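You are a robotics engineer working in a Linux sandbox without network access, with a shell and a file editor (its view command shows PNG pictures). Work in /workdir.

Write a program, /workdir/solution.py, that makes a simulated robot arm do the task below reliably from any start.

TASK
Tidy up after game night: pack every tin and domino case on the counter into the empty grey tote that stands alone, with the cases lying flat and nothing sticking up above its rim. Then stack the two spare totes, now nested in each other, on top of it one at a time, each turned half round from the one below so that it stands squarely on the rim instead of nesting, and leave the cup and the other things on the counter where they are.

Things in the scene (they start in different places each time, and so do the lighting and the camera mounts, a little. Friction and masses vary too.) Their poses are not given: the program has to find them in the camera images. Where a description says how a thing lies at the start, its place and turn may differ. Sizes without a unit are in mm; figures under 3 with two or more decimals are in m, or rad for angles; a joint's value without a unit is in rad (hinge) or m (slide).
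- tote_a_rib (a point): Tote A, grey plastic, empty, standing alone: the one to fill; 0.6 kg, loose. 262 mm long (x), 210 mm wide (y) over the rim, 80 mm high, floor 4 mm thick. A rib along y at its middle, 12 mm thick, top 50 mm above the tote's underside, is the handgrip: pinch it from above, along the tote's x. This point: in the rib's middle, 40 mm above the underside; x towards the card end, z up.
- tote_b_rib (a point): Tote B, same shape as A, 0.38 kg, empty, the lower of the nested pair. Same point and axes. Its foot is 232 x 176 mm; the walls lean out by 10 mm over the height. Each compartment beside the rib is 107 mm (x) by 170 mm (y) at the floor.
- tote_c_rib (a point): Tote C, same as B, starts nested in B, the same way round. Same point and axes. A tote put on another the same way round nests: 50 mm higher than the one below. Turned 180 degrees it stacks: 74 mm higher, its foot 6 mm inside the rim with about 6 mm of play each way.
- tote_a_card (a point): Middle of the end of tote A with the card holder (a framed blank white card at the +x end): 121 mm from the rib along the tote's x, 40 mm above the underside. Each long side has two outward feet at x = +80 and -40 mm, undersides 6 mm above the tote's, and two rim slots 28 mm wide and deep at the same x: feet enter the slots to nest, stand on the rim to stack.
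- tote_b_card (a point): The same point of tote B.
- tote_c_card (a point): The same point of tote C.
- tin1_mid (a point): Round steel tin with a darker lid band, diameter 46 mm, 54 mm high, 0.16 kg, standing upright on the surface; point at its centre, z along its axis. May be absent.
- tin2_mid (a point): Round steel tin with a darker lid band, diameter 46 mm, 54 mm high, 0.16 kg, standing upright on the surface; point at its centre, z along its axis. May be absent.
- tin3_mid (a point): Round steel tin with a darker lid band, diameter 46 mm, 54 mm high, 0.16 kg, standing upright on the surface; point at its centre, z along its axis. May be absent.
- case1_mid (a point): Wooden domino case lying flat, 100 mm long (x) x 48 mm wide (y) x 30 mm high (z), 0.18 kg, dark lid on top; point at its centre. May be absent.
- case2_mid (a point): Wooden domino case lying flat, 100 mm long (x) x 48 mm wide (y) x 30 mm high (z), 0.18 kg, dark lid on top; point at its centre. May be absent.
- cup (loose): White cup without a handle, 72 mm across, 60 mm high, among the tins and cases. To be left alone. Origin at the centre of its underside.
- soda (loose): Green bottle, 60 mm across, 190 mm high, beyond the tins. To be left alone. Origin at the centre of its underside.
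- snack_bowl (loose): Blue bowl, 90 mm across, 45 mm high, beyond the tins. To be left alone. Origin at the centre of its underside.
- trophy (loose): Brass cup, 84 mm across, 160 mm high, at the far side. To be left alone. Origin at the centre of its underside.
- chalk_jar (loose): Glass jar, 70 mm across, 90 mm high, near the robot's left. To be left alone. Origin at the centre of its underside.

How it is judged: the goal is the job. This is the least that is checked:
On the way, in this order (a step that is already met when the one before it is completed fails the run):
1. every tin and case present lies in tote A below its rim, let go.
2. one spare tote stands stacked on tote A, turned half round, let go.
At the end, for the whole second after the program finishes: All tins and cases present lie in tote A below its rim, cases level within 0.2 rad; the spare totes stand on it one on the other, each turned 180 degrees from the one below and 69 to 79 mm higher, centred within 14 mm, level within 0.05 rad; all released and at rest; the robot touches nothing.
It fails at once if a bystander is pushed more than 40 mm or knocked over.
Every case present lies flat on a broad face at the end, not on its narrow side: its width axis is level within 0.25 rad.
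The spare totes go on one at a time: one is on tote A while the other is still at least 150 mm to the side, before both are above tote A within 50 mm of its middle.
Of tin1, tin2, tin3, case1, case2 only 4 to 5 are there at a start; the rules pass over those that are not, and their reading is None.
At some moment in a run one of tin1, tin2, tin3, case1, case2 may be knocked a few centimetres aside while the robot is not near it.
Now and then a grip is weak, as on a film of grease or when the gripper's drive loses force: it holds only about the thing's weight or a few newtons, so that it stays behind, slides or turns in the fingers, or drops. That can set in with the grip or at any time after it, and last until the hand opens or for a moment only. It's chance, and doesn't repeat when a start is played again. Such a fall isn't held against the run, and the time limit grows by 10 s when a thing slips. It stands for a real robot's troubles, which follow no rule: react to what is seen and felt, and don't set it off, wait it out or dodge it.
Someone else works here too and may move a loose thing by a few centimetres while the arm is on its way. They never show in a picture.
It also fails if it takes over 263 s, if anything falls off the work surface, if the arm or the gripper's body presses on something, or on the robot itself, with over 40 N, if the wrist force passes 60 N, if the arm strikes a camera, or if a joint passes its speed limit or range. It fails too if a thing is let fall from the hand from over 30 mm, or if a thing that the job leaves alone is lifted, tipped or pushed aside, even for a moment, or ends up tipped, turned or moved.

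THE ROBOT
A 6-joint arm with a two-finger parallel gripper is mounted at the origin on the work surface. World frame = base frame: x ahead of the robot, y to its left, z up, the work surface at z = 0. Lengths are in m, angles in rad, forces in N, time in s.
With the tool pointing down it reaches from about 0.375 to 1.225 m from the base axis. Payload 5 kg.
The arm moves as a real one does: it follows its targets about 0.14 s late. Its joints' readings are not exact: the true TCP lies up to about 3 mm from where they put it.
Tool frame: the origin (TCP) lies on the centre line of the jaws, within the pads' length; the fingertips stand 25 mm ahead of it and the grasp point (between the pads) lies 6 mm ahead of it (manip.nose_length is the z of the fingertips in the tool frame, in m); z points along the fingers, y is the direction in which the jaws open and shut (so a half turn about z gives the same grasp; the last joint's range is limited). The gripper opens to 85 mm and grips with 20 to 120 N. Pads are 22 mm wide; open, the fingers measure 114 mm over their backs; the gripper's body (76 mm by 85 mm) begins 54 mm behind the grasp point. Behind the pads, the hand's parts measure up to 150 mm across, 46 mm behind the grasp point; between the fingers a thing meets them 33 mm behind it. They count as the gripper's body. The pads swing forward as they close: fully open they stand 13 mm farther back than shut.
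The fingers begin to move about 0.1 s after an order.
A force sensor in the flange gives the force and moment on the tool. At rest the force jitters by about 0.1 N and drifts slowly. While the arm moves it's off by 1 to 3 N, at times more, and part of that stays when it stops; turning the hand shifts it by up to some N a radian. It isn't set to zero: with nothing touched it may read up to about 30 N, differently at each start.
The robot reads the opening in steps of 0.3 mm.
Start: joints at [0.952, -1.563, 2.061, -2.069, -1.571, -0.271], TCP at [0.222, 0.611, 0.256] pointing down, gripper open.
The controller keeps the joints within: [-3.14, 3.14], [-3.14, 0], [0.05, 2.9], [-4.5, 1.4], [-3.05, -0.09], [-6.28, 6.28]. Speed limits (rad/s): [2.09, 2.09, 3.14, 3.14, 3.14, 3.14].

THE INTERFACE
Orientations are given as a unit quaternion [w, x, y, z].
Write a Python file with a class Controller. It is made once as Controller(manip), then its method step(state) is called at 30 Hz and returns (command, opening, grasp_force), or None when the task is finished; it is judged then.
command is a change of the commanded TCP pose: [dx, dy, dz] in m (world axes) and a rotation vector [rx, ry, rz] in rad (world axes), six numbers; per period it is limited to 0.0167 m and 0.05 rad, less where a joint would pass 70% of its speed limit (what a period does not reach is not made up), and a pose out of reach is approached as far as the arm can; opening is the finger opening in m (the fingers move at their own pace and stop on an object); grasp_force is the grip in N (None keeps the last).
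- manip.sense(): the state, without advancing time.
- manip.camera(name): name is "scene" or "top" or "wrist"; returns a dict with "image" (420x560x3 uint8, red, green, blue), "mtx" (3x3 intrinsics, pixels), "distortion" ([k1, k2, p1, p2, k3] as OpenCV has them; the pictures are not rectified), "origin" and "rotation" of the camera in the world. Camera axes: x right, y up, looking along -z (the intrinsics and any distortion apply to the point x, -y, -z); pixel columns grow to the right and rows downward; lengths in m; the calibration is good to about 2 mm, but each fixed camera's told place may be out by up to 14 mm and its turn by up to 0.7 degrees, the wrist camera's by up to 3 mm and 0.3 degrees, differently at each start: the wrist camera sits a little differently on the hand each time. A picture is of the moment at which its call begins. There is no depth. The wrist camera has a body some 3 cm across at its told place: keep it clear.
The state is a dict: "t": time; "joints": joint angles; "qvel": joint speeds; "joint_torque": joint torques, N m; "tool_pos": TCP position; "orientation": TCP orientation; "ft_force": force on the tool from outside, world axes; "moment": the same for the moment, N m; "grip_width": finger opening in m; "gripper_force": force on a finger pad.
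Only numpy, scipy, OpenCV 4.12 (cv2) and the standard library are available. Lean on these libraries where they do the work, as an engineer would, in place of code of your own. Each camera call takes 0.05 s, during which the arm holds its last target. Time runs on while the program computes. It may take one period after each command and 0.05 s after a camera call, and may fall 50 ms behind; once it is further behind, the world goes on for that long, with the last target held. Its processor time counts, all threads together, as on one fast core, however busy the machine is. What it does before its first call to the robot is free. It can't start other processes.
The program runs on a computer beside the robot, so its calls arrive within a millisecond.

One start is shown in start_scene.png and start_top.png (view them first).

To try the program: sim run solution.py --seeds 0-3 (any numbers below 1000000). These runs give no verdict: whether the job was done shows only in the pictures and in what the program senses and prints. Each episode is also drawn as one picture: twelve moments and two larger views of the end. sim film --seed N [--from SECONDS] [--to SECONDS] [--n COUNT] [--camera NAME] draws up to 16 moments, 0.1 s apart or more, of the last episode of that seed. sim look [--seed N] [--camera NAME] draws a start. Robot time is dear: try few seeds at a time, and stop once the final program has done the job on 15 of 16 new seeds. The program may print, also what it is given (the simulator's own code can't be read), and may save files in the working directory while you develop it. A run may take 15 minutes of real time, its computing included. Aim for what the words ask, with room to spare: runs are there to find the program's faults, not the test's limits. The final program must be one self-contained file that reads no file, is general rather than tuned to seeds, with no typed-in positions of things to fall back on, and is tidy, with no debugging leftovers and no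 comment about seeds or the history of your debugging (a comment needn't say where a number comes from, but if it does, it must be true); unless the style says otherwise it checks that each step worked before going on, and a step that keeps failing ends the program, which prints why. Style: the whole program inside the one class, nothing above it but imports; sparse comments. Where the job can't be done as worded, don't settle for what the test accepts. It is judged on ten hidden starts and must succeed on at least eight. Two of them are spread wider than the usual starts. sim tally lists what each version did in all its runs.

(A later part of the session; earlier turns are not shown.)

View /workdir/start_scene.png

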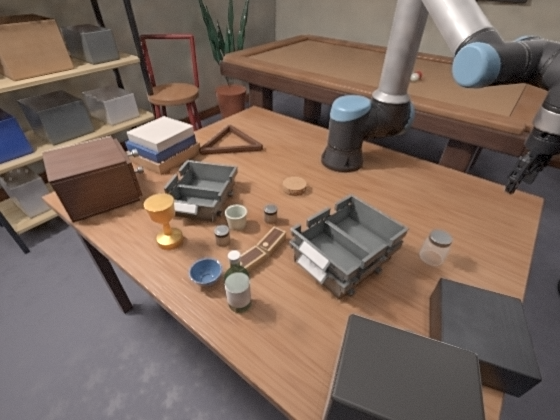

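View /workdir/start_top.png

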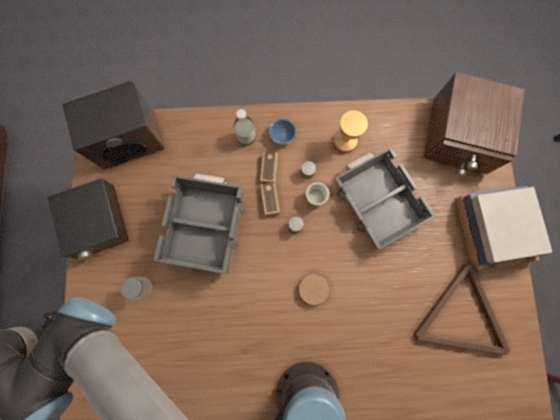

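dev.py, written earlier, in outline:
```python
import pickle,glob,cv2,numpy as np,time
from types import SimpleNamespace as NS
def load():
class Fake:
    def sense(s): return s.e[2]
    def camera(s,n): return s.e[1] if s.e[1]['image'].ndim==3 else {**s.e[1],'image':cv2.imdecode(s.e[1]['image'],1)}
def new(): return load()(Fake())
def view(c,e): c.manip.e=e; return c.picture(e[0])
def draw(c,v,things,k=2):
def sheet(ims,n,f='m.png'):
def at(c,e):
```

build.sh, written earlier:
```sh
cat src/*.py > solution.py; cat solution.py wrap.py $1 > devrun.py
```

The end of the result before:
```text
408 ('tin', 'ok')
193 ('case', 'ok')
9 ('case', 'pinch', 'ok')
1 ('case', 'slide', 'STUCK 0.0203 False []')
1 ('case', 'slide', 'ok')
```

```bash
cd /workdir; sh build.sh; awk 'length>120' solution.py; md5sum solution.py; sim run solution.py --seeds 300-307
```

```text
39b14f3878dde40bbaa9c6e4b91a5058  solution.py
seed 300: ran (163.3 s, 3.12 s of it while the program computed)
  peaks (forces smoothed over 0.04 s; joint_speed as a share of its limit): {'wrist_N': 13.37, 'joint_speed': 0.5}; upsets: ['tin1 was moved 15 mm at 20.2 s']
  printed:
    Trying again at 87 s: a case had to be dragged clear first.
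    Done: everything is packed and both spare totes are stacked.
seed 301: ran (183.92 s, 3.17 s of it while the program computed)
  peaks (forces smoothed over 0.04 s; joint_speed as a share of its limit): {'wrist_N': 15.67, 'joint_speed': 0.56}; upsets: ['tin1 was moved 23 mm at 19.7 s']
  printed:
    Trying again at 132 s: the tote slipped out of the fingers.
    Done: everything is packed and both spare totes are stacked.
seed 302: ran (163.23 s, 2.97 s of it while the program computed)
  peaks (forces smoothed over 0.04 s; joint_speed as a share of its limit): {'wrist_N': 16.52, 'joint_speed': 0.48}; upsets: ['tote_a was moved 35 mm at 27.5 s']
  printed:
    Trying again at 66 s: the case slipped out of the fingers.
    Done: everything is packed and both spare totes are stacked.
seed 303: ran (173.62 s, 2.93 s of it while the program computed)
  peaks (forces smoothed over 0.04 s; joint_speed as a share of its limit): {'wrist_N': 14.54, 'joint_speed': 0.52}; upsets: ['case1 knocked at 57.6 s']
  printed:
    Done: everything is packed and both spare totes are stacked.
seed 304: ran (153.17 s, 2.63 s of it while the program computed)
  peaks (forces smoothed over 0.04 s; joint_speed as a share of its limit): {'wrist_N': 15.54, 'joint_speed': 0.52}
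  printed:
    Done: everything is packed and both spare totes are stacked.
seed 305: ran (162.39 s, 2.92 s of it while the program computed)
  peaks (forces smoothed over 0.04 s; joint_speed as a share of its limit): {'wrist_N': 14.51, 'joint_speed': 0.51}; upsets: ['tin3 knocked at 17.0 s', 'tote_a was moved 32 mm at 26.7 s']
  printed:
    Done: everything is packed and both spare totes are stacked.
seed 306: ran (156.77 s, 2.44 s of it while the program computed)
  peaks (forces smoothed over 0.04 s; joint_speed as a share of its limit): {'wrist_N': 13.35, 'joint_speed': 0.55}; upsets: ['tin1 was moved 31 mm at 19.5 s']
  printed:
    Done: everything is packed and both spare totes are stacked.
seed 307: ran (175.19 s, 3.56 s of it while the program computed)
  peaks (forces smoothed over 0.04 s; joint_speed as a share of its limit): {'wrist_N': 18.7, 'joint_speed': 0.55}
  printed:
    Trying again at 125 s: the tote slipped out of the fingers.
    Done: everything is packed and both spare totes are stacked.
seed 300 drawn, picture: /workdir/pics/film_64_300.png
seed 301 drawn, picture: /workdir/pics/film_64_301.png
seed 302 drawn, picture: /workdir/pics/film_64_302.png
seed 303 drawn, picture: /workdir/pics/film_64_303.png
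seed 304 drawn, picture: /workdir/pics/film_64_304.png
seed 305 drawn, picture: /workdir/pics/film_64_305.png
seed 306 drawn, picture: /workdir/pics/film_64_306.png
seed 307 drawn, picture: /workdir/pics/film_64_307.png
8 run
```

```bash
cd /workdir; sim run solution.py --seeds 308-315
```

```text
seed 308: ran (149.75 s, 2.47 s of it while the program computed)
  peaks (forces smoothed over 0.04 s; joint_speed as a share of its limit): {'wrist_N': 15.91, 'joint_speed': 0.53}; upsets: ['tin1 was moved 21 mm at 18.2 s', 'tin2 knocked at 45.9 s']
  printed:
    Done: everything is packed and both spare totes are stacked.
seed 309: ran (170.36 s, 2.56 s of it while the program computed)
  peaks (forces smoothed over 0.04 s; joint_speed as a share of its limit): {'wrist_N': 13.62, 'joint_speed': 0.49}; upsets: ['tin1 knocked at 36.1 s']
  printed:
    Done: everything is packed and both spare totes are stacked.
seed 310: ran (166.79 s, 2.61 s of it while the program computed)
  peaks (forces smoothed over 0.04 s; joint_speed as a share of its limit): {'wrist_N': 12.29, 'joint_speed': 0.62}
  printed:
    Done: everything is packed and both spare totes are stacked.
seed 311: ran (174.22 s, 2.83 s of it while the program computed)
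  peaks (forces smoothed over 0.04 s; joint_speed as a share of its limit): {'wrist_N': 16.65, 'joint_speed': 0.53}; upsets: ['tin3 knocked at 35.6 s']
  printed:
    Trying again at 24 s: the case slipped out of the fingers.
    Trying again at 74 s: the tin slipped out of the fingers.
    Done: everything is packed and both spare totes are stacked.
seed 312: ran (170.27 s, 2.82 s of it while the program computed)
  peaks (forces smoothed over 0.04 s; joint_speed as a share of its limit): {'wrist_N': 15.05, 'joint_speed': 0.58}; upsets: ['tin2 knocked at 19.4 s', 'tin1 was moved 31 mm at 40.6 s']
  printed:
    Done: everything is packed and both spare totes are stacked.
seed 313: ran (184.96 s, 2.64 s of it while the program computed)
  peaks (forces smoothed over 0.04 s; joint_speed as a share of its limit): {'wrist_N': 13.05, 'joint_speed': 0.55}; upsets: ['tin1 was moved 16 mm at 17.9 s', 'case2 knocked at 55.5 s']
  printed:
    Trying again at 67 s: the tin slipped out of the fingers.
    Done: everything is packed and both spare totes are stacked.
seed 314: ran (170.95 s, 2.95 s of it while the program computed)
  peaks (forces smoothed over 0.04 s; joint_speed as a share of its limit): {'wrist_N': 12.14, 'joint_speed': 0.53}; upsets: ['tin1 was moved 18 mm at 19.3 s', 'tin3 knocked at 34.0 s']
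  printed:
    Done: everything is packed and both spare totes are stacked.
seed 315: ran (183.09 s, 3.34 s of it while the program computed)
  peaks (forces smoothed over 0.04 s; joint_speed as a share of its limit): {'wrist_N': 13.94, 'joint_speed': 0.59}; upsets: ['tin3 knocked at 54.4 s']
  printed:
    Trying again at 133 s: the tote slipped out of the fingers.
    Done: everything is packed and both spare totes are stacked.
seed 308 drawn, picture: /workdir/pics/film_72_308.png
seed 309 drawn, picture: /workdir/pics/film_72_309.png
seed 310 drawn, picture: /workdir/pics/film_72_310.png
seed 311 drawn, picture: /workdir/pics/film_72_311.png
seed 312 drawn, picture: /workdir/pics/film_72_312.png
seed 313 drawn, picture: /workdir/pics/film_72_313.png
seed 314 drawn, picture: /workdir/pics/film_72_314.png
seed 315 drawn, picture: /workdir/pics/film_72_315.png
8 run
```

```bash
cd /workdir; python3 - <<'E'
from dev import *
for b,o in ((64,'m.png'),(72,'m2.png')):
    ims=[]
    for f in sorted(glob.glob('pics/film_%d_*.png'%b)):
        im=cv2.imread(f); t=lambda k:im[k//4*225:k//4*225+225,k%4*300:k%4*300+300][60:185,65:240]
        r=cv2.resize(np.hstack([t(0),t(8),t(11)]),None,fx=1.85,fy=1.85,interpolation=cv2.INTER_CUBIC); cv2.putText(r,f[-7:-4],(4,222),0,.7,(0,255,255),2); ims.append(r)
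    sheet(ims,2,o)
E
md5sum solution.py; sim tally | tail -12; head -9 solution.py; grep -nE "^[^ ]|open\(|seed" solution.py
```

View /workdir/m.png

View /workdir/m2.png

```text
39b14f3878dde40bbaa9c6e4b91a5058  solution.py
version 6, devrun.py: 1 runs, on seeds 7; peak wrist force 45 N, highest fall 19 mm, largest shift of a thing to be left alone 0 mm
version 7, devrun.py: 4 runs, on seeds 8-11; peak wrist force 17 N, highest fall 1 mm, largest shift of a thing to be left alone 0 mm
version 8, devrun.py: 4 runs, on seeds 11-14; peak wrist force 32 N, highest fall 0 mm, largest shift of a thing to be left alone 0 mm
version 9, devinj.py: 1 runs, on seeds 6; peak wrist force 16 N, highest fall 18 mm, largest shift of a thing to be left alone 0 mm
version 10, devrun.py: 6 runs, on seeds 12-17; peak wrist force 18 N, highest fall 0 mm, largest shift of a thing to be left alone 0 mm
version 11, devinj.py: 1 runs, on seeds 17; peak wrist force 18 N, highest fall 86 mm, largest shift of a thing to be left alone 1 mm
version 12, solution.py: 8 runs, on seeds 100-107; peak wrist force 19 N, highest fall 0 mm, largest shift of a thing to be left alone 0 mm
version 13, devinj.py: 1 runs, on seeds 103; peak wrist force 2 N, highest fall 0 mm, largest shift of a thing to be left alone 0 mm
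version 14, devrun.py: 1 runs, on seeds 103; peak wrist force 12 N, highest fall 0 mm, largest shift of a thing to be left alone 0 mm
version 15, solution.py: 8 runs, on seeds 200-207; peak wrist force 17 N, highest fall 0 mm, largest shift of a thing to be left alone 1 mm
version 16, devinj.py: 2 runs, on seeds 201,205; peak wrist force 15 N, highest fall 0 mm, largest shift of a thing to be left alone 0 mm
version 17, solution.py as it stands: 16 runs, on seeds 300-315; peak wrist force 19 N, highest fall 66 mm, largest shift of a thing to be left alone 2 mm
from itertools import product
from types import SimpleNamespace

import cv2
import numpy as np
from scipy.spatial.transform import Rotation


class Controller:
1:from itertools import product
2:from types import SimpleNamespace
4:import cv2
5:import numpy as np
6:from scipy.spatial.transform import Rotation
9:class Controller:
```

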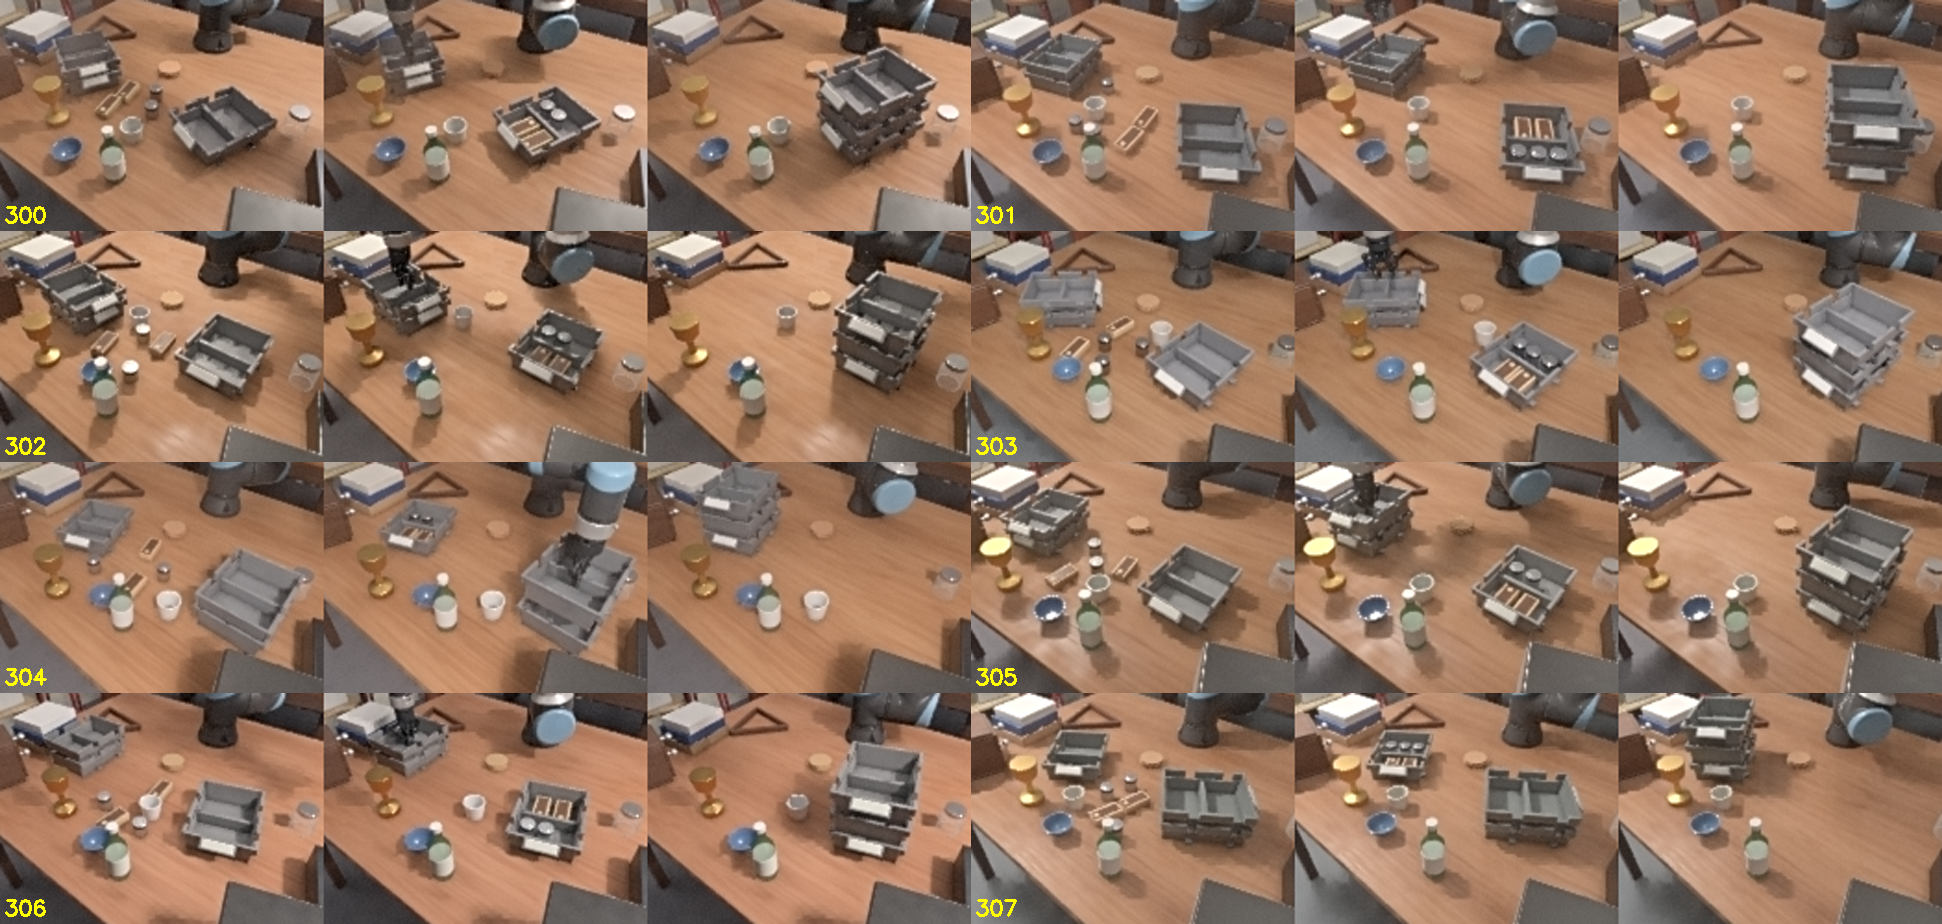

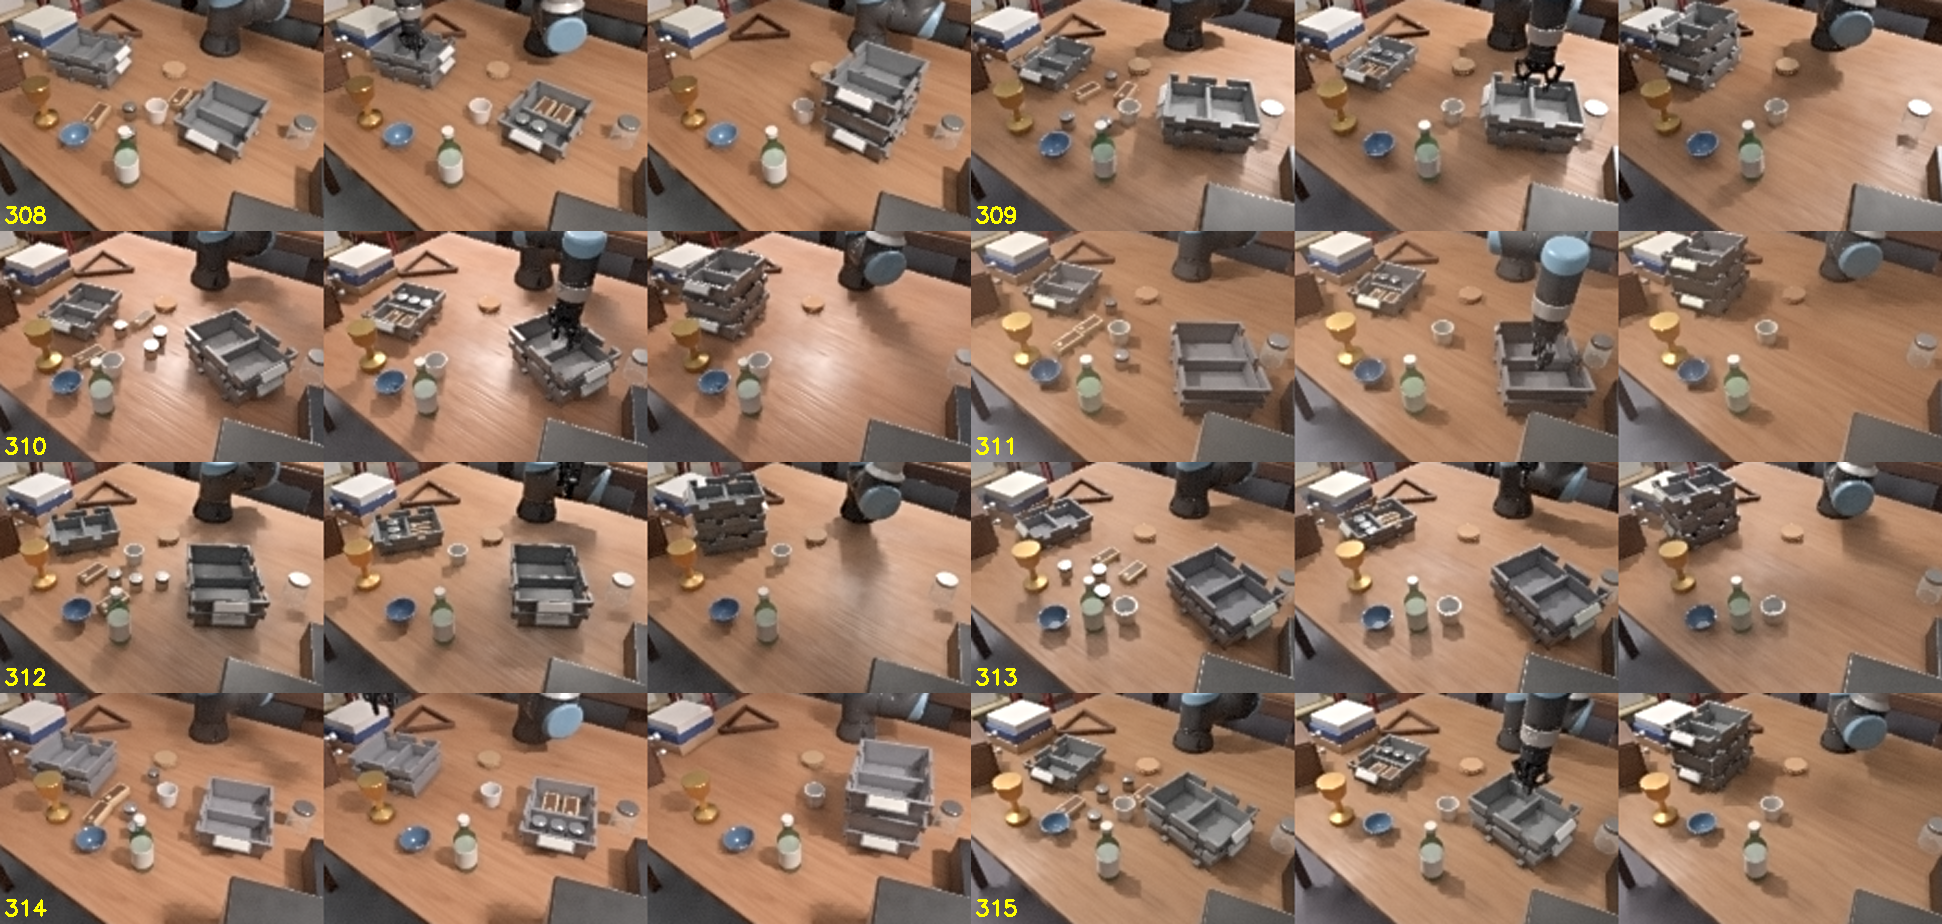

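```bash
cd /workdir; for p in 301:132 302:66 307:125 311:24 311:74 313:67 315:133; do s=${p%:*}; t=${p#*:}; sim film --seed $s --from $(python3 -c "print($t-1.2)") --to $(python3 -c "print($t+0.9)") --n 8; done | awk '{print $2}' > l.txt; python3 - <<'E'
from dev import *
R=[]
for f in open('l.txt').read().split():
    im=cv2.imread(f); h,w=im.shape[0]//2,im.shape[1]//4
    r=np.hstack([cv2.resize(im[k//4*h:k//4*h+h,k%4*w:k%4*w+w][int(.18*h):int(.75*h),int(.22*w):int(.75*w)],(245,198),interpolation=cv2.INTER_CUBIC) for k in range(8)]); cv2.putText(r,f[-7:-4],(4,190),0,.7,(0,255,255),2); R.append(r)
sheet(R,1); print(im.shape)
E
```

View /workdir/m.png

```text
(900, 1200, 3)
```

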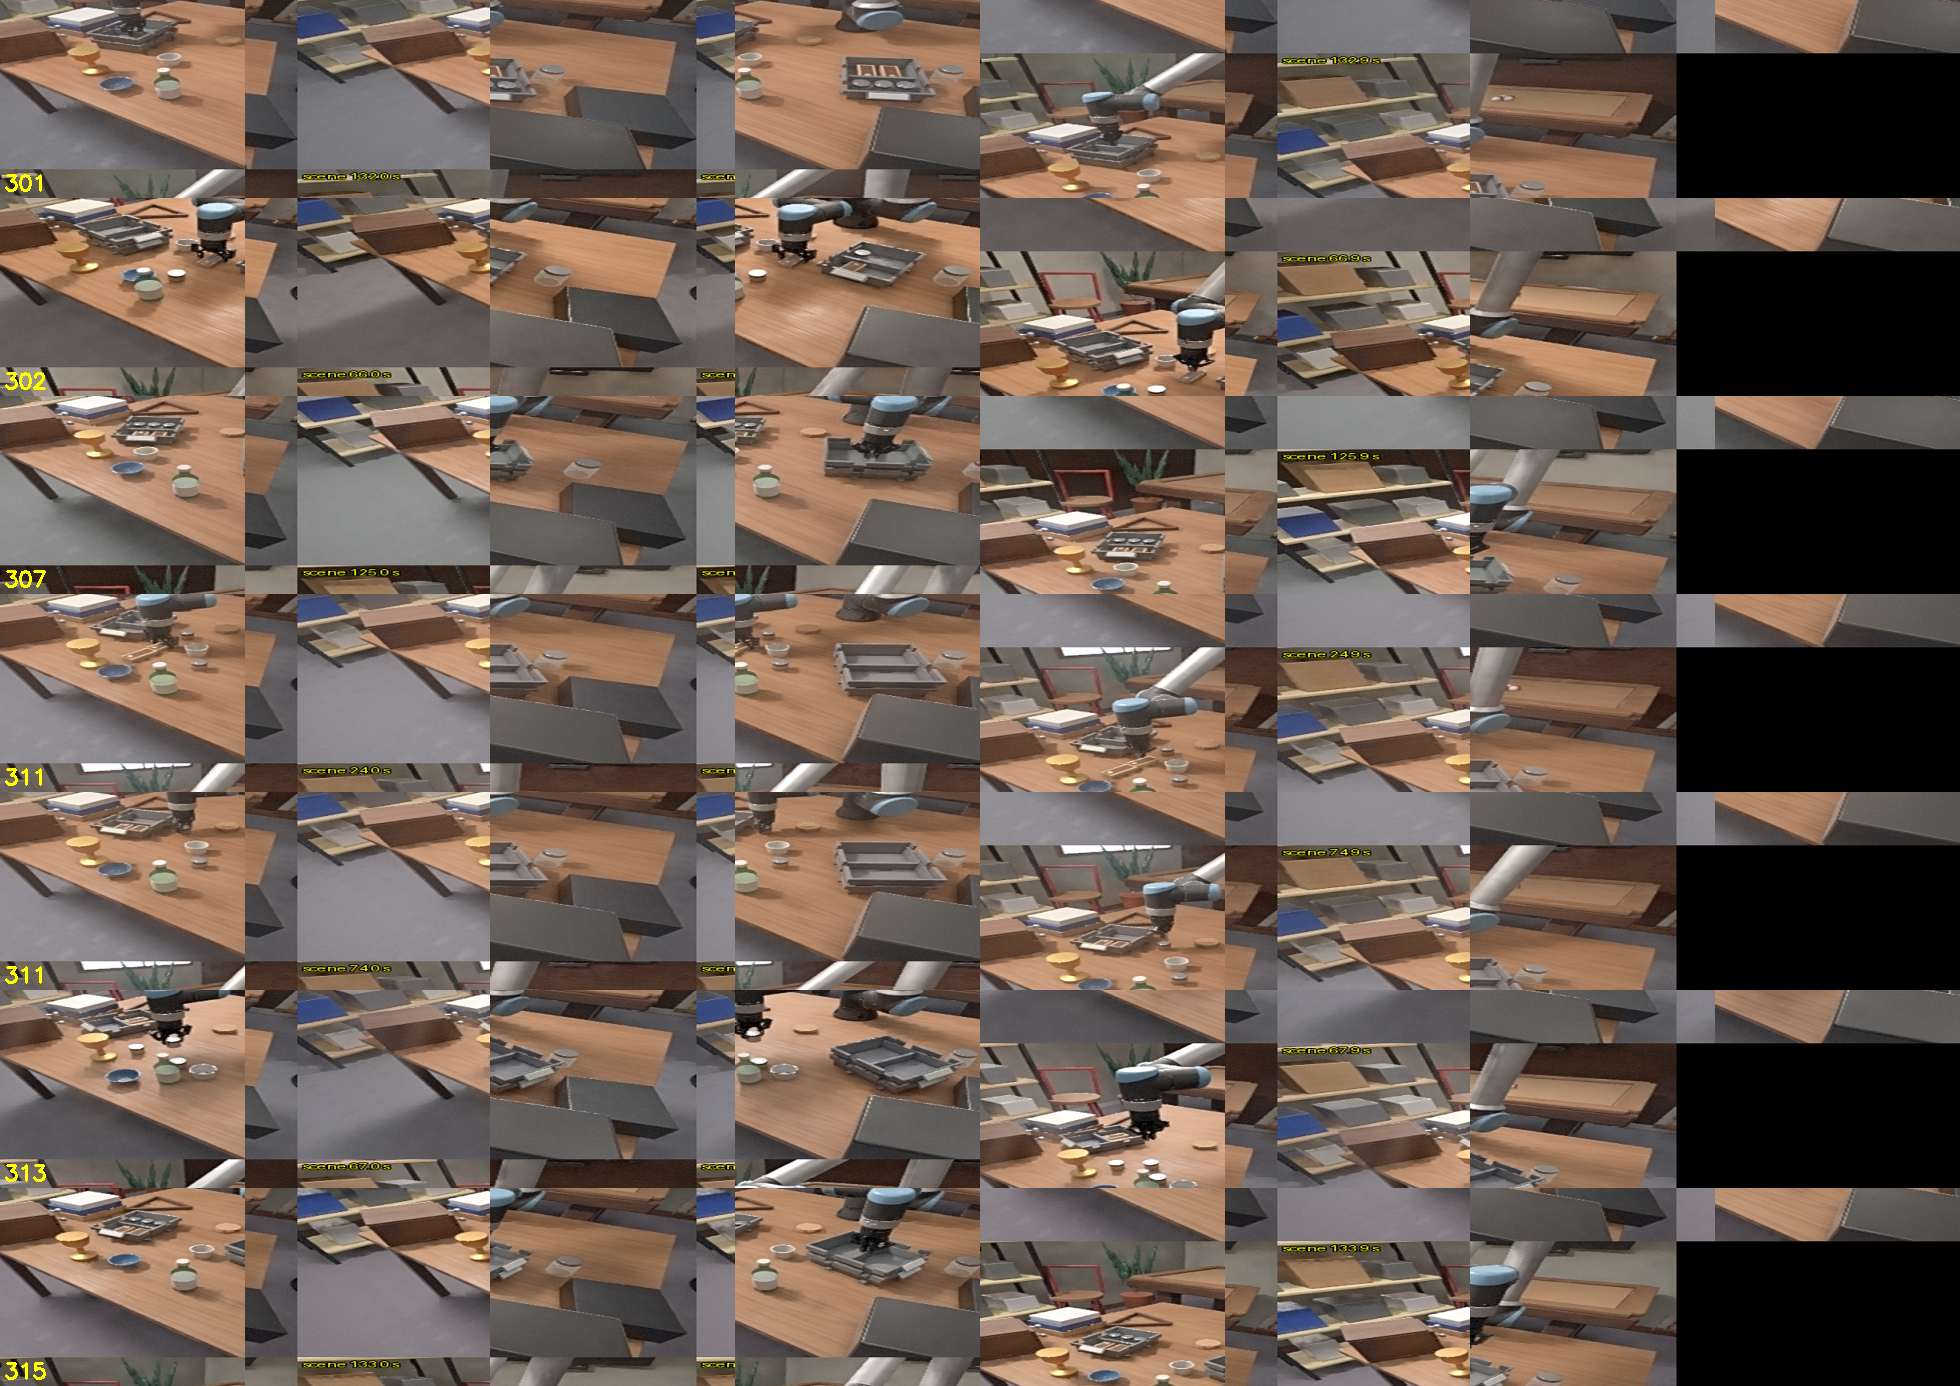

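```bash
cd /workdir; md5sum solution.py; cat l.txt; sim tally | tail -40
```

```text
39b14f3878dde40bbaa9c6e4b91a5058  solution.py
/workdir/pics/part_4_301.png
/workdir/pics/part_5_302.png
/workdir/pics/part_6_307.png
/workdir/pics/part_7_311.png
/workdir/pics/part_8_311.png
/workdir/pics/part_9_313.png
/workdir/pics/part_10_315.png
versions 1-5: 19 runs
version 6, devrun.py: 1 runs, on seeds 7; peak wrist force 45 N, highest fall 19 mm, largest shift of a thing to be left alone 0 mm
version 7, devrun.py: 4 runs, on seeds 8-11; peak wrist force 17 N, highest fall 1 mm, largest shift of a thing to be left alone 0 mm
version 8, devrun.py: 4 runs, on seeds 11-14; peak wrist force 32 N, highest fall 0 mm, largest shift of a thing to be left alone 0 mm
version 9, devinj.py: 1 runs, on seeds 6; peak wrist force 16 N, highest fall 18 mm, largest shift of a thing to be left alone 0 mm
version 10, devrun.py: 6 runs, on seeds 12-17; peak wrist force 18 N, highest fall 0 mm, largest shift of a thing to be left alone 0 mm
version 11, devinj.py: 1 runs, on seeds 17; peak wrist force 18 N, highest fall 86 mm, largest shift of a thing to be left alone 1 mm
version 12, solution.py: 8 runs, on seeds 100-107; peak wrist force 19 N, highest fall 0 mm, largest shift of a thing to be left alone 0 mm
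version 13, devinj.py: 1 runs, on seeds 103; peak wrist force 2 N, highest fall 0 mm, largest shift of a thing to be left alone 0 mm
version 14, devrun.py: 1 runs, on seeds 103; peak wrist force 12 N, highest fall 0 mm, largest shift of a thing to be left alone 0 mm
version 15, solution.py: 8 runs, on seeds 200-207; peak wrist force 17 N, highest fall 0 mm, largest shift of a thing to be left alone 1 mm
version 16, devinj.py: 2 runs, on seeds 201,205; peak wrist force 15 N, highest fall 0 mm, largest shift of a thing to be left alone 0 mm
version 17, solution.py as it stands: 16 runs, on seeds 300-315; peak wrist force 19 N, highest fall 66 mm, largest shift of a thing to be left alone 2 mm
```

View /workdir/pics/part_8_311.png

View /workdir/pics/part_9_313.png

```bash
cd /workdir; ls -t | head -30; sim tally --help 2>&1 | head; sim --help | head -30
```

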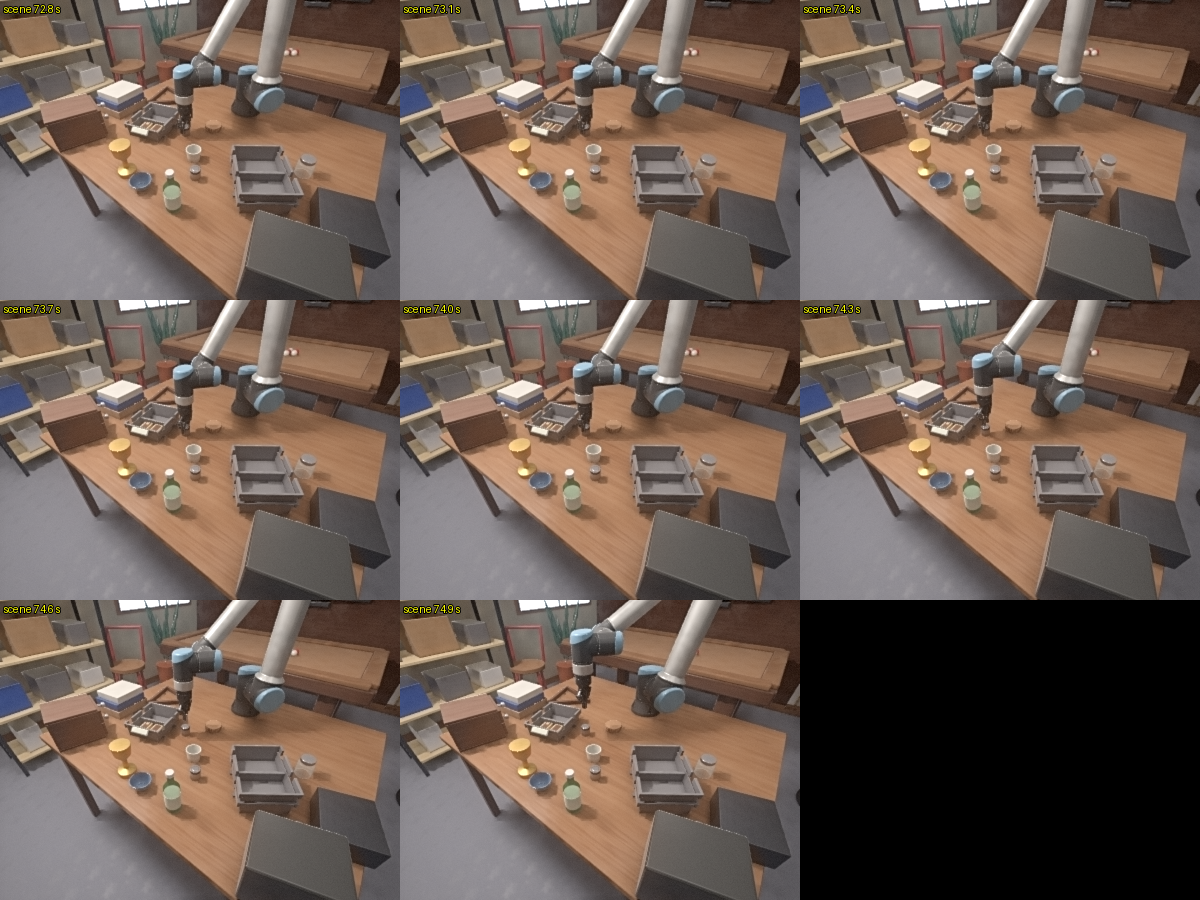

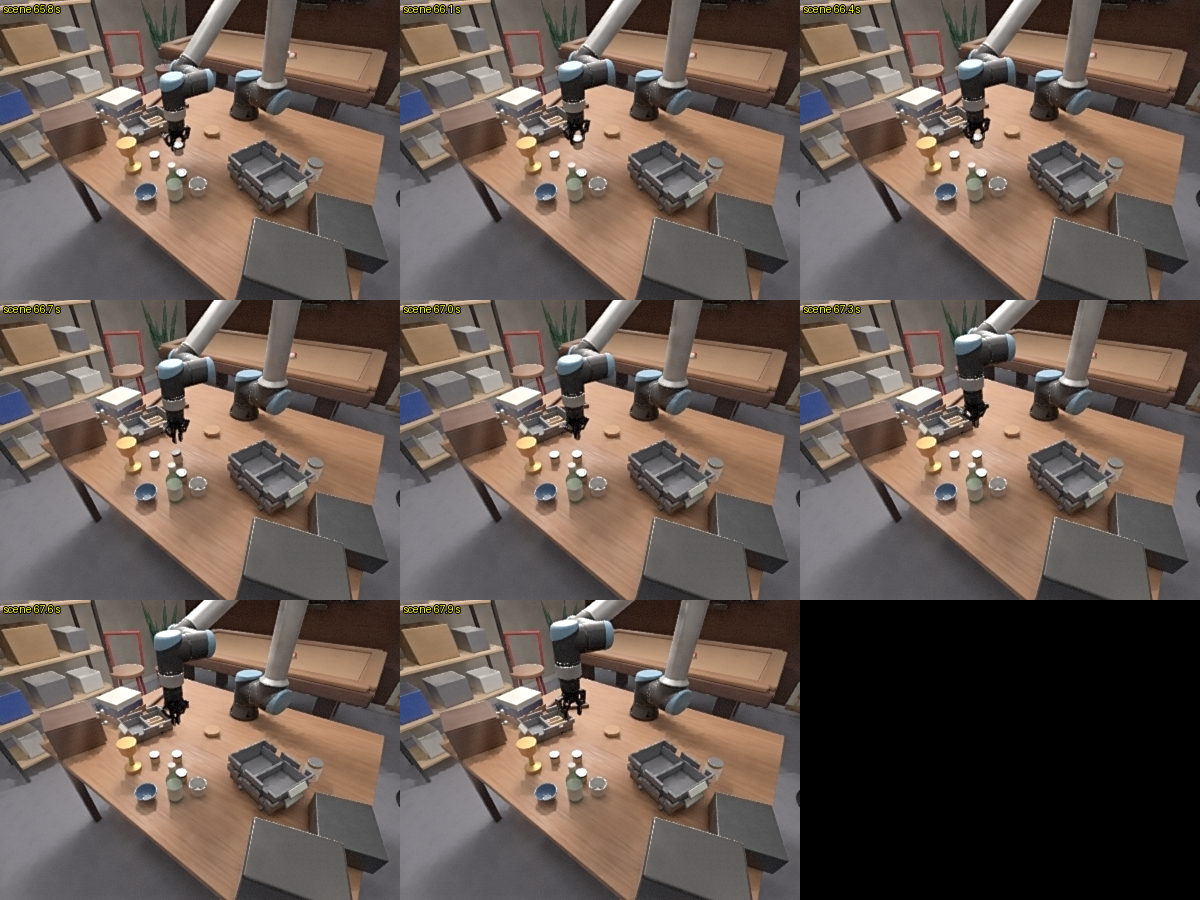

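```text
m.png
l.txt
pics
m2.png
devrun.py
solution.py
mc.py
data
devinj.py
inj5.py
inj4.py
__pycache__
t8.py
inj3.py
wrap.py
ends.py
src
replay.py
inj2.py
t7.py
dev.py
inj1.py
ed.py
t6.py
t5.py
show.py
build.sh
t4.py
t3.py
t2.py
usage: sim tally [-h] [program]

positional arguments:
  program

options:
  -h, --help  show this help message and exit
usage: sim [-h] {run,look,film,tally} ...

positional arguments:
  {run,look,film,tally}

options:
  -h, --help            show this help message and exit
```

```bash
cd /workdir; p=$(sim film --seed 313 --from 65.4 --to 66.9 --n 16 | grep -o '/workdir[^ ]*png'); echo $p; python3 -c "
import cv2,numpy as np
im=cv2.imread('$p');print(im.shape)
H,W=im.shape[:2];w,h=W//4,H//4
ts=[cv2.resize(im[r*h+int(.33*h):r*h+int(.6*h),c*w+int(.34*w):c*w+int(.54*w)],(300,300),interpolation=cv2.INTER_CUBIC) for r in range(4) for c in range(4)]
cv2.imwrite('m.png',np.vstack([np.hstack(ts[i*4:i*4+4]) for i in range(4)]))"; grep -n -i "slip" solution.py; grep -n "def " solution.py | sed -n 40,120p
```

View /workdir/m.png

```text
/workdir/pics/part_11_313.png
(900, 1200, 3)
710:            raise self.Setback(f"the {self.dropped.kind} slipped out of the fingers")
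1085:            raise self.Setback(f"the {item.kind} is slipping in the fingers")
488:    def distinct(self, thing, others):
494:    def inside(self, thing):
498:    def best_tote(self, views, guesses, freedom, reaches):
506:    def relocate(self, tote, pose):
516:    def hand(self, width):
527:    def gap(self, points, thing):
533:        def join(a, b):
547:    def clearance(self, poses, points, things):
555:    def others(self, *left_out):
558:    def bystanders(self):
561:    def plan_grasp(self, item, pose=None, spares=(0.024, 0.016, 0.01), pinch=False):
592:    def plan_escape(self, item, tool, width, wanted):
606:    def plan_press(self, item):
616:    def plan_nudge(self, item):
636:    def slots(self, kind):
642:    def plan_spot(self, item, in_hand, *ignored):
669:    def plan_route(self, goal):
692:    def turn_to(self, goal):
701:    def command(self, pose):
712:    def wait(self, seconds):
716:    def settle(self):
728:    def follow(self, path, speed, limit=None):
745:    def move(self, goal, speed=0.25):
749:    def travel(self, goal):
760:    def carry(self, goal):
767:    def lower(self, goal, speed=0.018, limit=5.0, via=()):
783:    def fingers(self, opening):
794:    def above(self, pose, height):
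800:    def look_from(self, pose):
807:    def look_over(self, place):
813:    def examine(self, place, radius):
820:    def inspect(self, tote, freedom=LEVEL):
825:    def locate(self, view, tote, freedom):
835:    def find_totes(self, view):
845:    def calibrate_wrist(self, tote, view):
856:    def calibrate_fixed(self, view, totes):
867:    def survey(self):
899:    def watch(self, tote, names=("scene",)):
915:    def without_hand(self, view):
925:    def squared(self, thing, tool):
934:    def grip(self, thing, width, force):
949:    def release(self, spare):
958:    def sight_held(self, view, guess, freedom, reaches):
963:    def check_hold(self):
974:    def holding_at(self, pose, in_hand=None):
978:    def clearing(self):
984:    def put_back(self):
996:    def items(self):
999:    def packed(self, item):
1003:    def nearest(self, item):
1010:    def best_grasp(self, item):
1018:    def roomy_grasp(self, item):
1026:    def look_at(self, item):
1035:    def approach(self, item):
1058:    def pick(self, item):
1087:    def slide(self, item):
1109:    def nudge(self, item):
1124:    def lay_flat(self):
1137:    def neighbours_in_place(self, view, place):
1147:    def stow(self):
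1150:        def over(height, outward=0.0):
1189:    def check_tote(self, closely):
1195:    def choose(self, loose):
1203:        def astray(thing):
1212:    def pack_next(self):
1237:    def find_items_again(self):
1251:    def totes(self):
1254:    def seat(self, height=0.0):
1257:    def joins_pile(self, tote):
1268:    def lift_tote(self, tote):
1273:        def over(height):
1294:    def stack_next(self):
1317:    def find_totes_again(self):
1334:    def persist(self, step, recover=None, tries=5):
1347:    def tidy_up(self):
```

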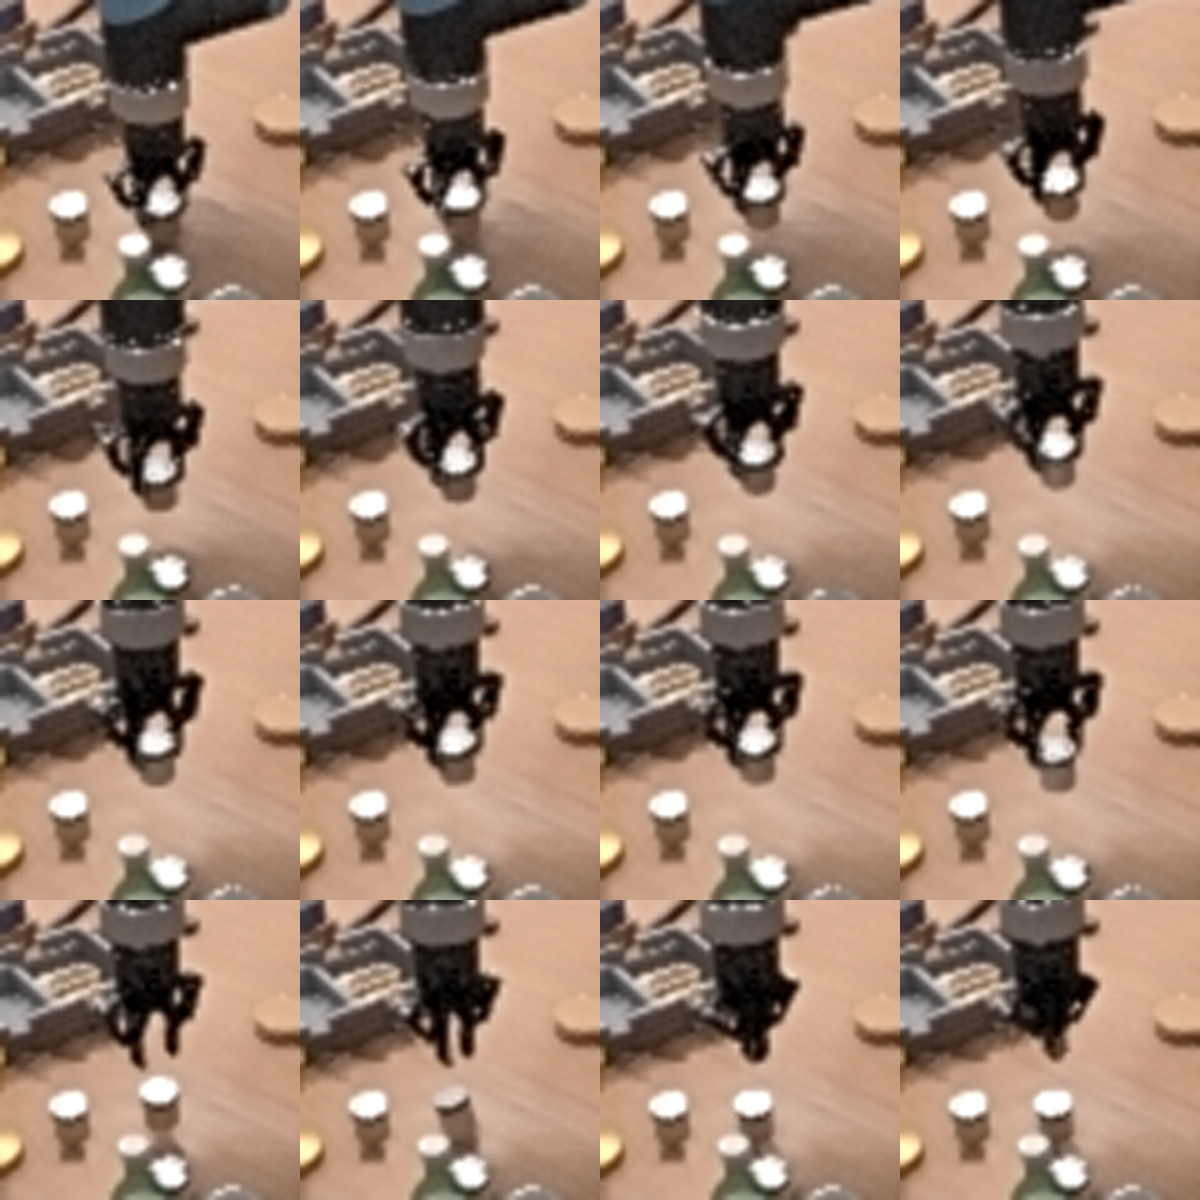

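```bash
cd /workdir; sed -n 1058,1086p solution.py; rm -f l2.txt; for s in $(seq 300 315); do a=$(sim film --seed $s --from 0.1 --to 0.1 --n 1 --camera top | grep -o '/workdir[^ ]*png'); b=$(sim film --seed $s --from 148 --to 148 --n 1 --camera top| grep -o '/workdir[^ ]*png'); echo $s $a $b >> l2.txt; done; cat l2.txt; python3 -c "
import cv2,numpy as np
ts=[]
for l in open('l2.txt'):
    s,a,b=l.split();a=cv2.imread(a);b=cv2.imread(b)
    d=cv2.absdiff(cv2.GaussianBlur(a,(3,3),0),cv2.GaussianBlur(b,(3,3),0)).max(2)
    o=(a*.45).astype(np.uint8);o[...,1]=np.clip(o[...,1]+np.clip(d.astype(int)-8,0,255)*6,0,255)
    o=cv2.resize(o,(500,375),interpolation=cv2.INTER_AREA);cv2.putText(o,s,(5,40),0,.7,(255,255,255),2);ts.append(o)
print(a.shape)
cv2.imwrite('m.png',np.vstack([np.hstack(ts[i*4:i*4+4]) for i in range(4)]))"
```

View /workdir/m.png

```text
    def pick(self, item):
        item = yield from self.approach(item)
        grasp, poised = self.roomy_grasp(item)
        yield from self.follow([self.shifted(poised, (0, 0, 0.04)), poised], 0.1)
        yield from self.wait(0.15)
        if (yield from self.lower(grasp)):
            yield from self.follow([poised], 0.05)
            raise self.Setback(f"the fingers met something beside the {item.kind}")
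        yield from self.grip(item, self.SIZE[item.kind][1], 40.0)
        if item.pinched:
            aside = self.plan_escape(item, self.target, item.width, 0.05)
            yield from self.move(self.shifted(self.target, aside + (0, 0, 0.001)), 0.04)
            yield from self.release(0.01)
            raise self.Setback(f"a {item.kind} had to be dragged clear first")
        item.sight, item.sharpness = self.sight_held(
            self.picture("wrist"), item.in_hand, self.FREE if "case" in item.kind else self.SLIDE, (10, 8, 5, 4))
        # Rims overhang, so an item close beside one is drawn away before it goes up.
        aside = np.zeros(3) if self.inside(item) else self.plan_escape(item, self.target, item.width, 0.007)
        if aside.any():
            yield from self.move(self.shifted(self.target, aside + (0, 0, 0.002)), 0.04)
            item.origin = self.shifted(item.origin, aside)
        lifted = self.holding_at(self.at_height(item.origin, self.floor + 0.104))
        if self.tilt(item.pose) > 0.05:
            yield from self.follow([self.at_height(self.target, lifted[2, 3] + 0.02)], 0.06)
        yield from self.move(lifted, 0.15)
        self.check_hold()
        if not item.straight or item.sag > 0.009:
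            raise self.Setback(f"the {item.kind} is slipping in the fingers")

300 /workdir/pics/part_12_300.png /workdir/pics/part_13_300.png
301 /workdir/pics/part_14_301.png /workdir/pics/part_15_301.png
302 /workdir/pics/part_16_302.png /workdir/pics/part_17_302.png
303 /workdir/pics/part_18_303.png /workdir/pics/part_19_303.png
304 /workdir/pics/part_20_304.png /workdir/pics/part_21_304.png
305 /workdir/pics/part_22_305.png /workdir/pics/part_23_305.png
306 /workdir/pics/part_24_306.png /workdir/pics/part_25_306.png
307 /workdir/pics/part_26_307.png /workdir/pics/part_27_307.png
308 /workdir/pics/part_28_308.png /workdir/pics/part_29_308.png
309 /workdir/pics/part_30_309.png /workdir/pics/part_31_309.png
310 /workdir/pics/part_32_310.png /workdir/pics/part_33_310.png
311 /workdir/pics/part_34_311.png /workdir/pics/part_35_311.png
312 /workdir/pics/part_36_312.png /workdir/pics/part_37_312.png
313 /workdir/pics/part_38_313.png /workdir/pics/part_39_313.png
314 /workdir/pics/part_40_314.png /workdir/pics/part_41_314.png
315 /workdir/pics/part_42_315.png /workdir/pics/part_43_315.png
(450, 1200, 3)
```

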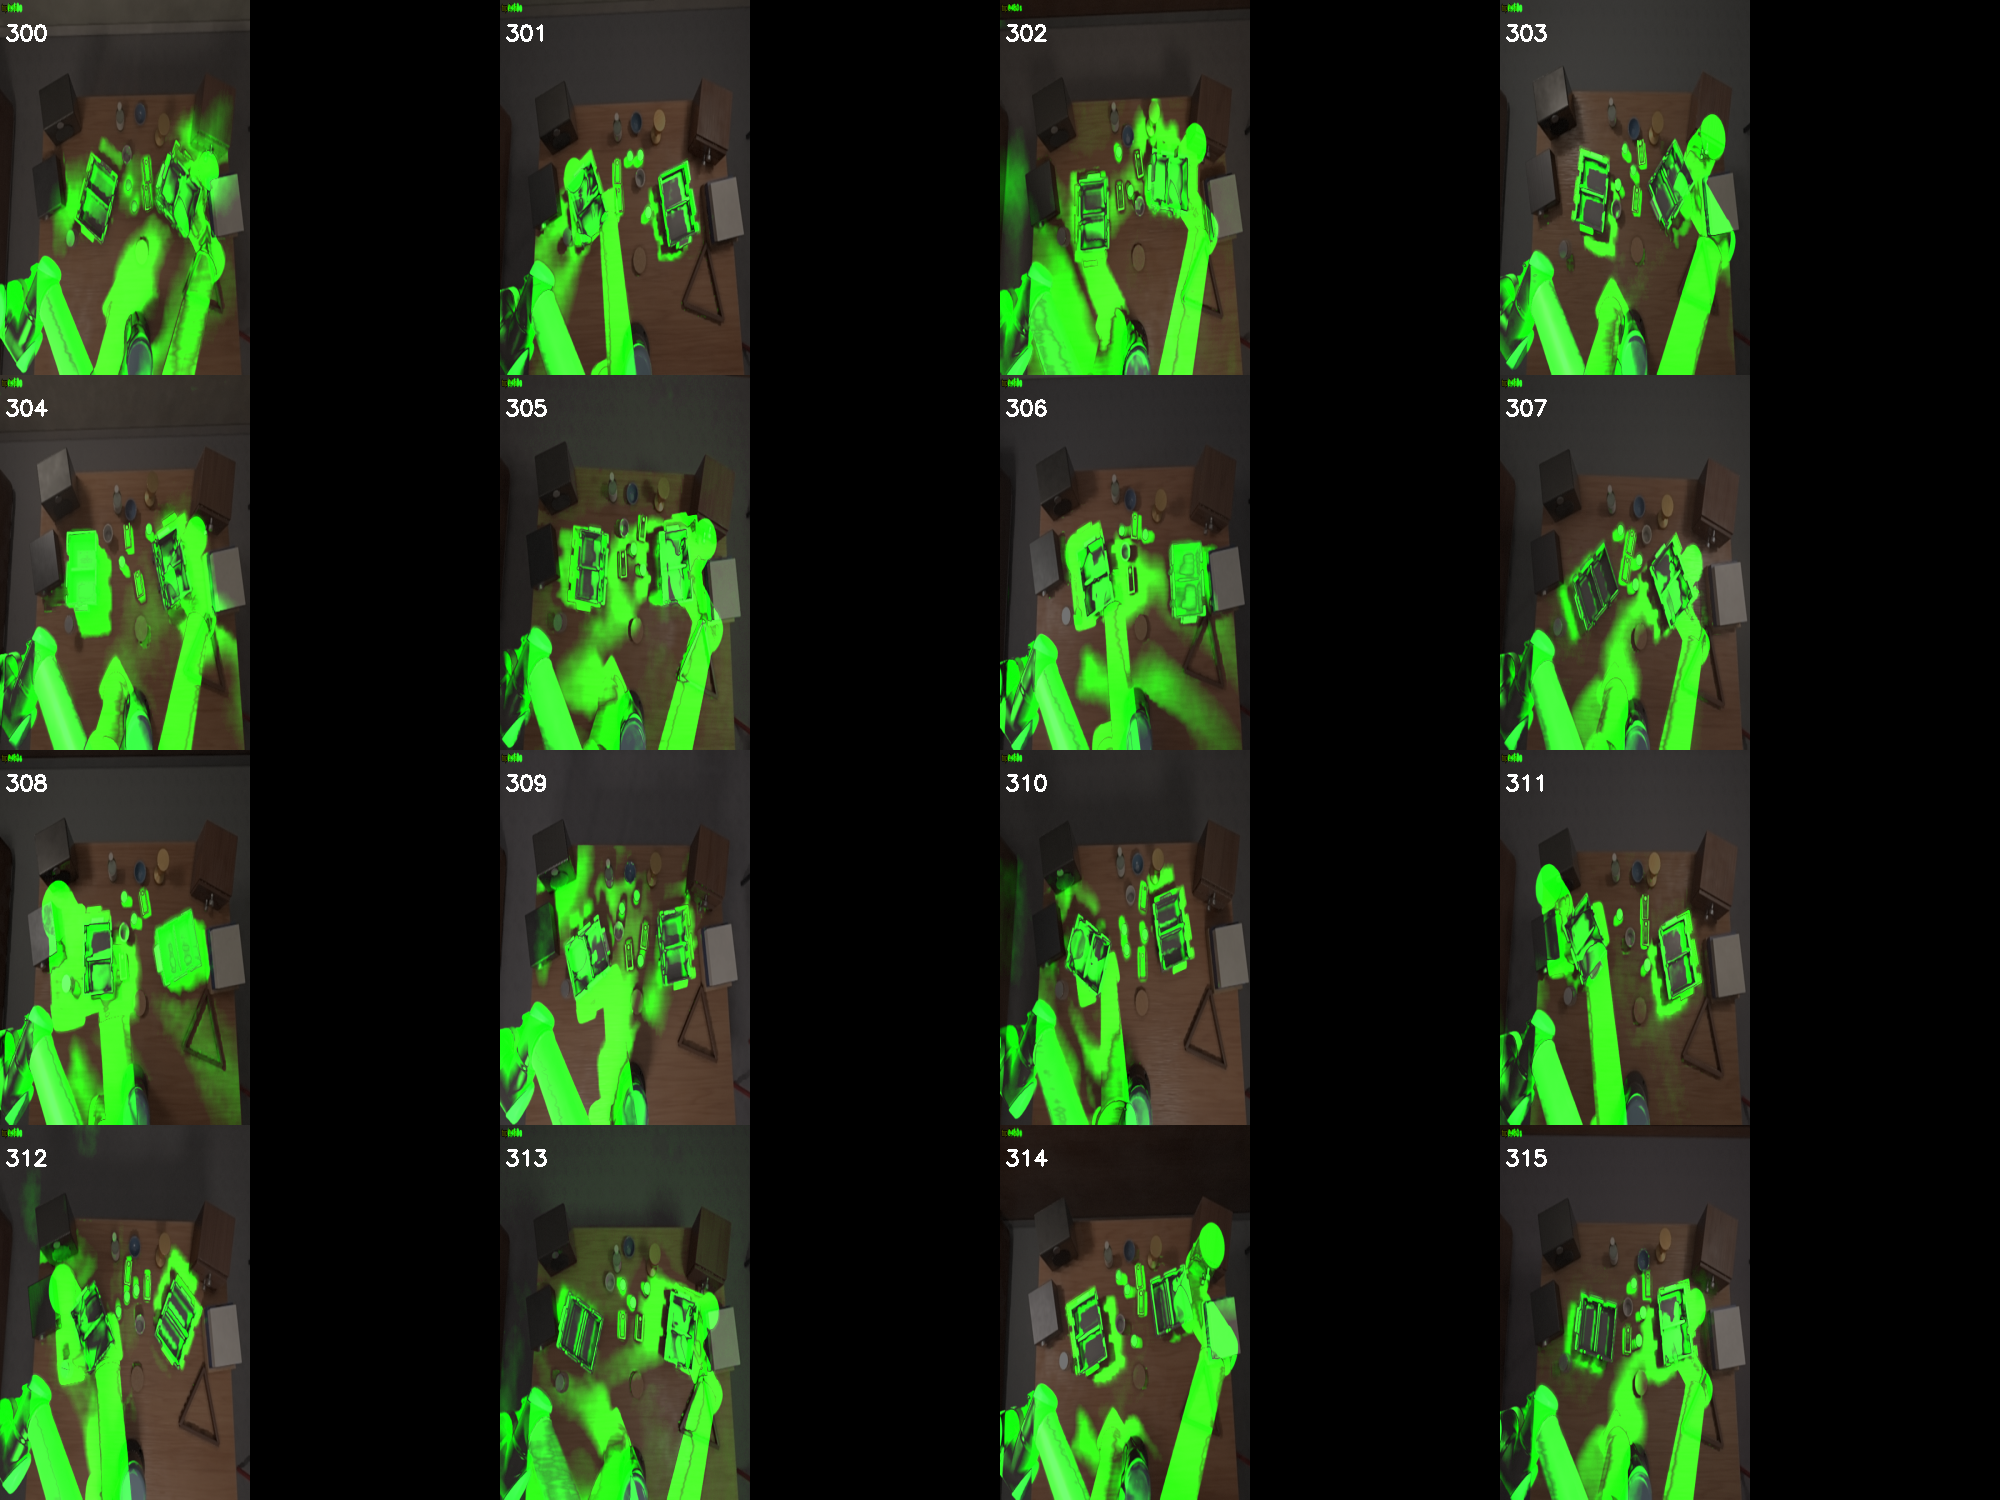

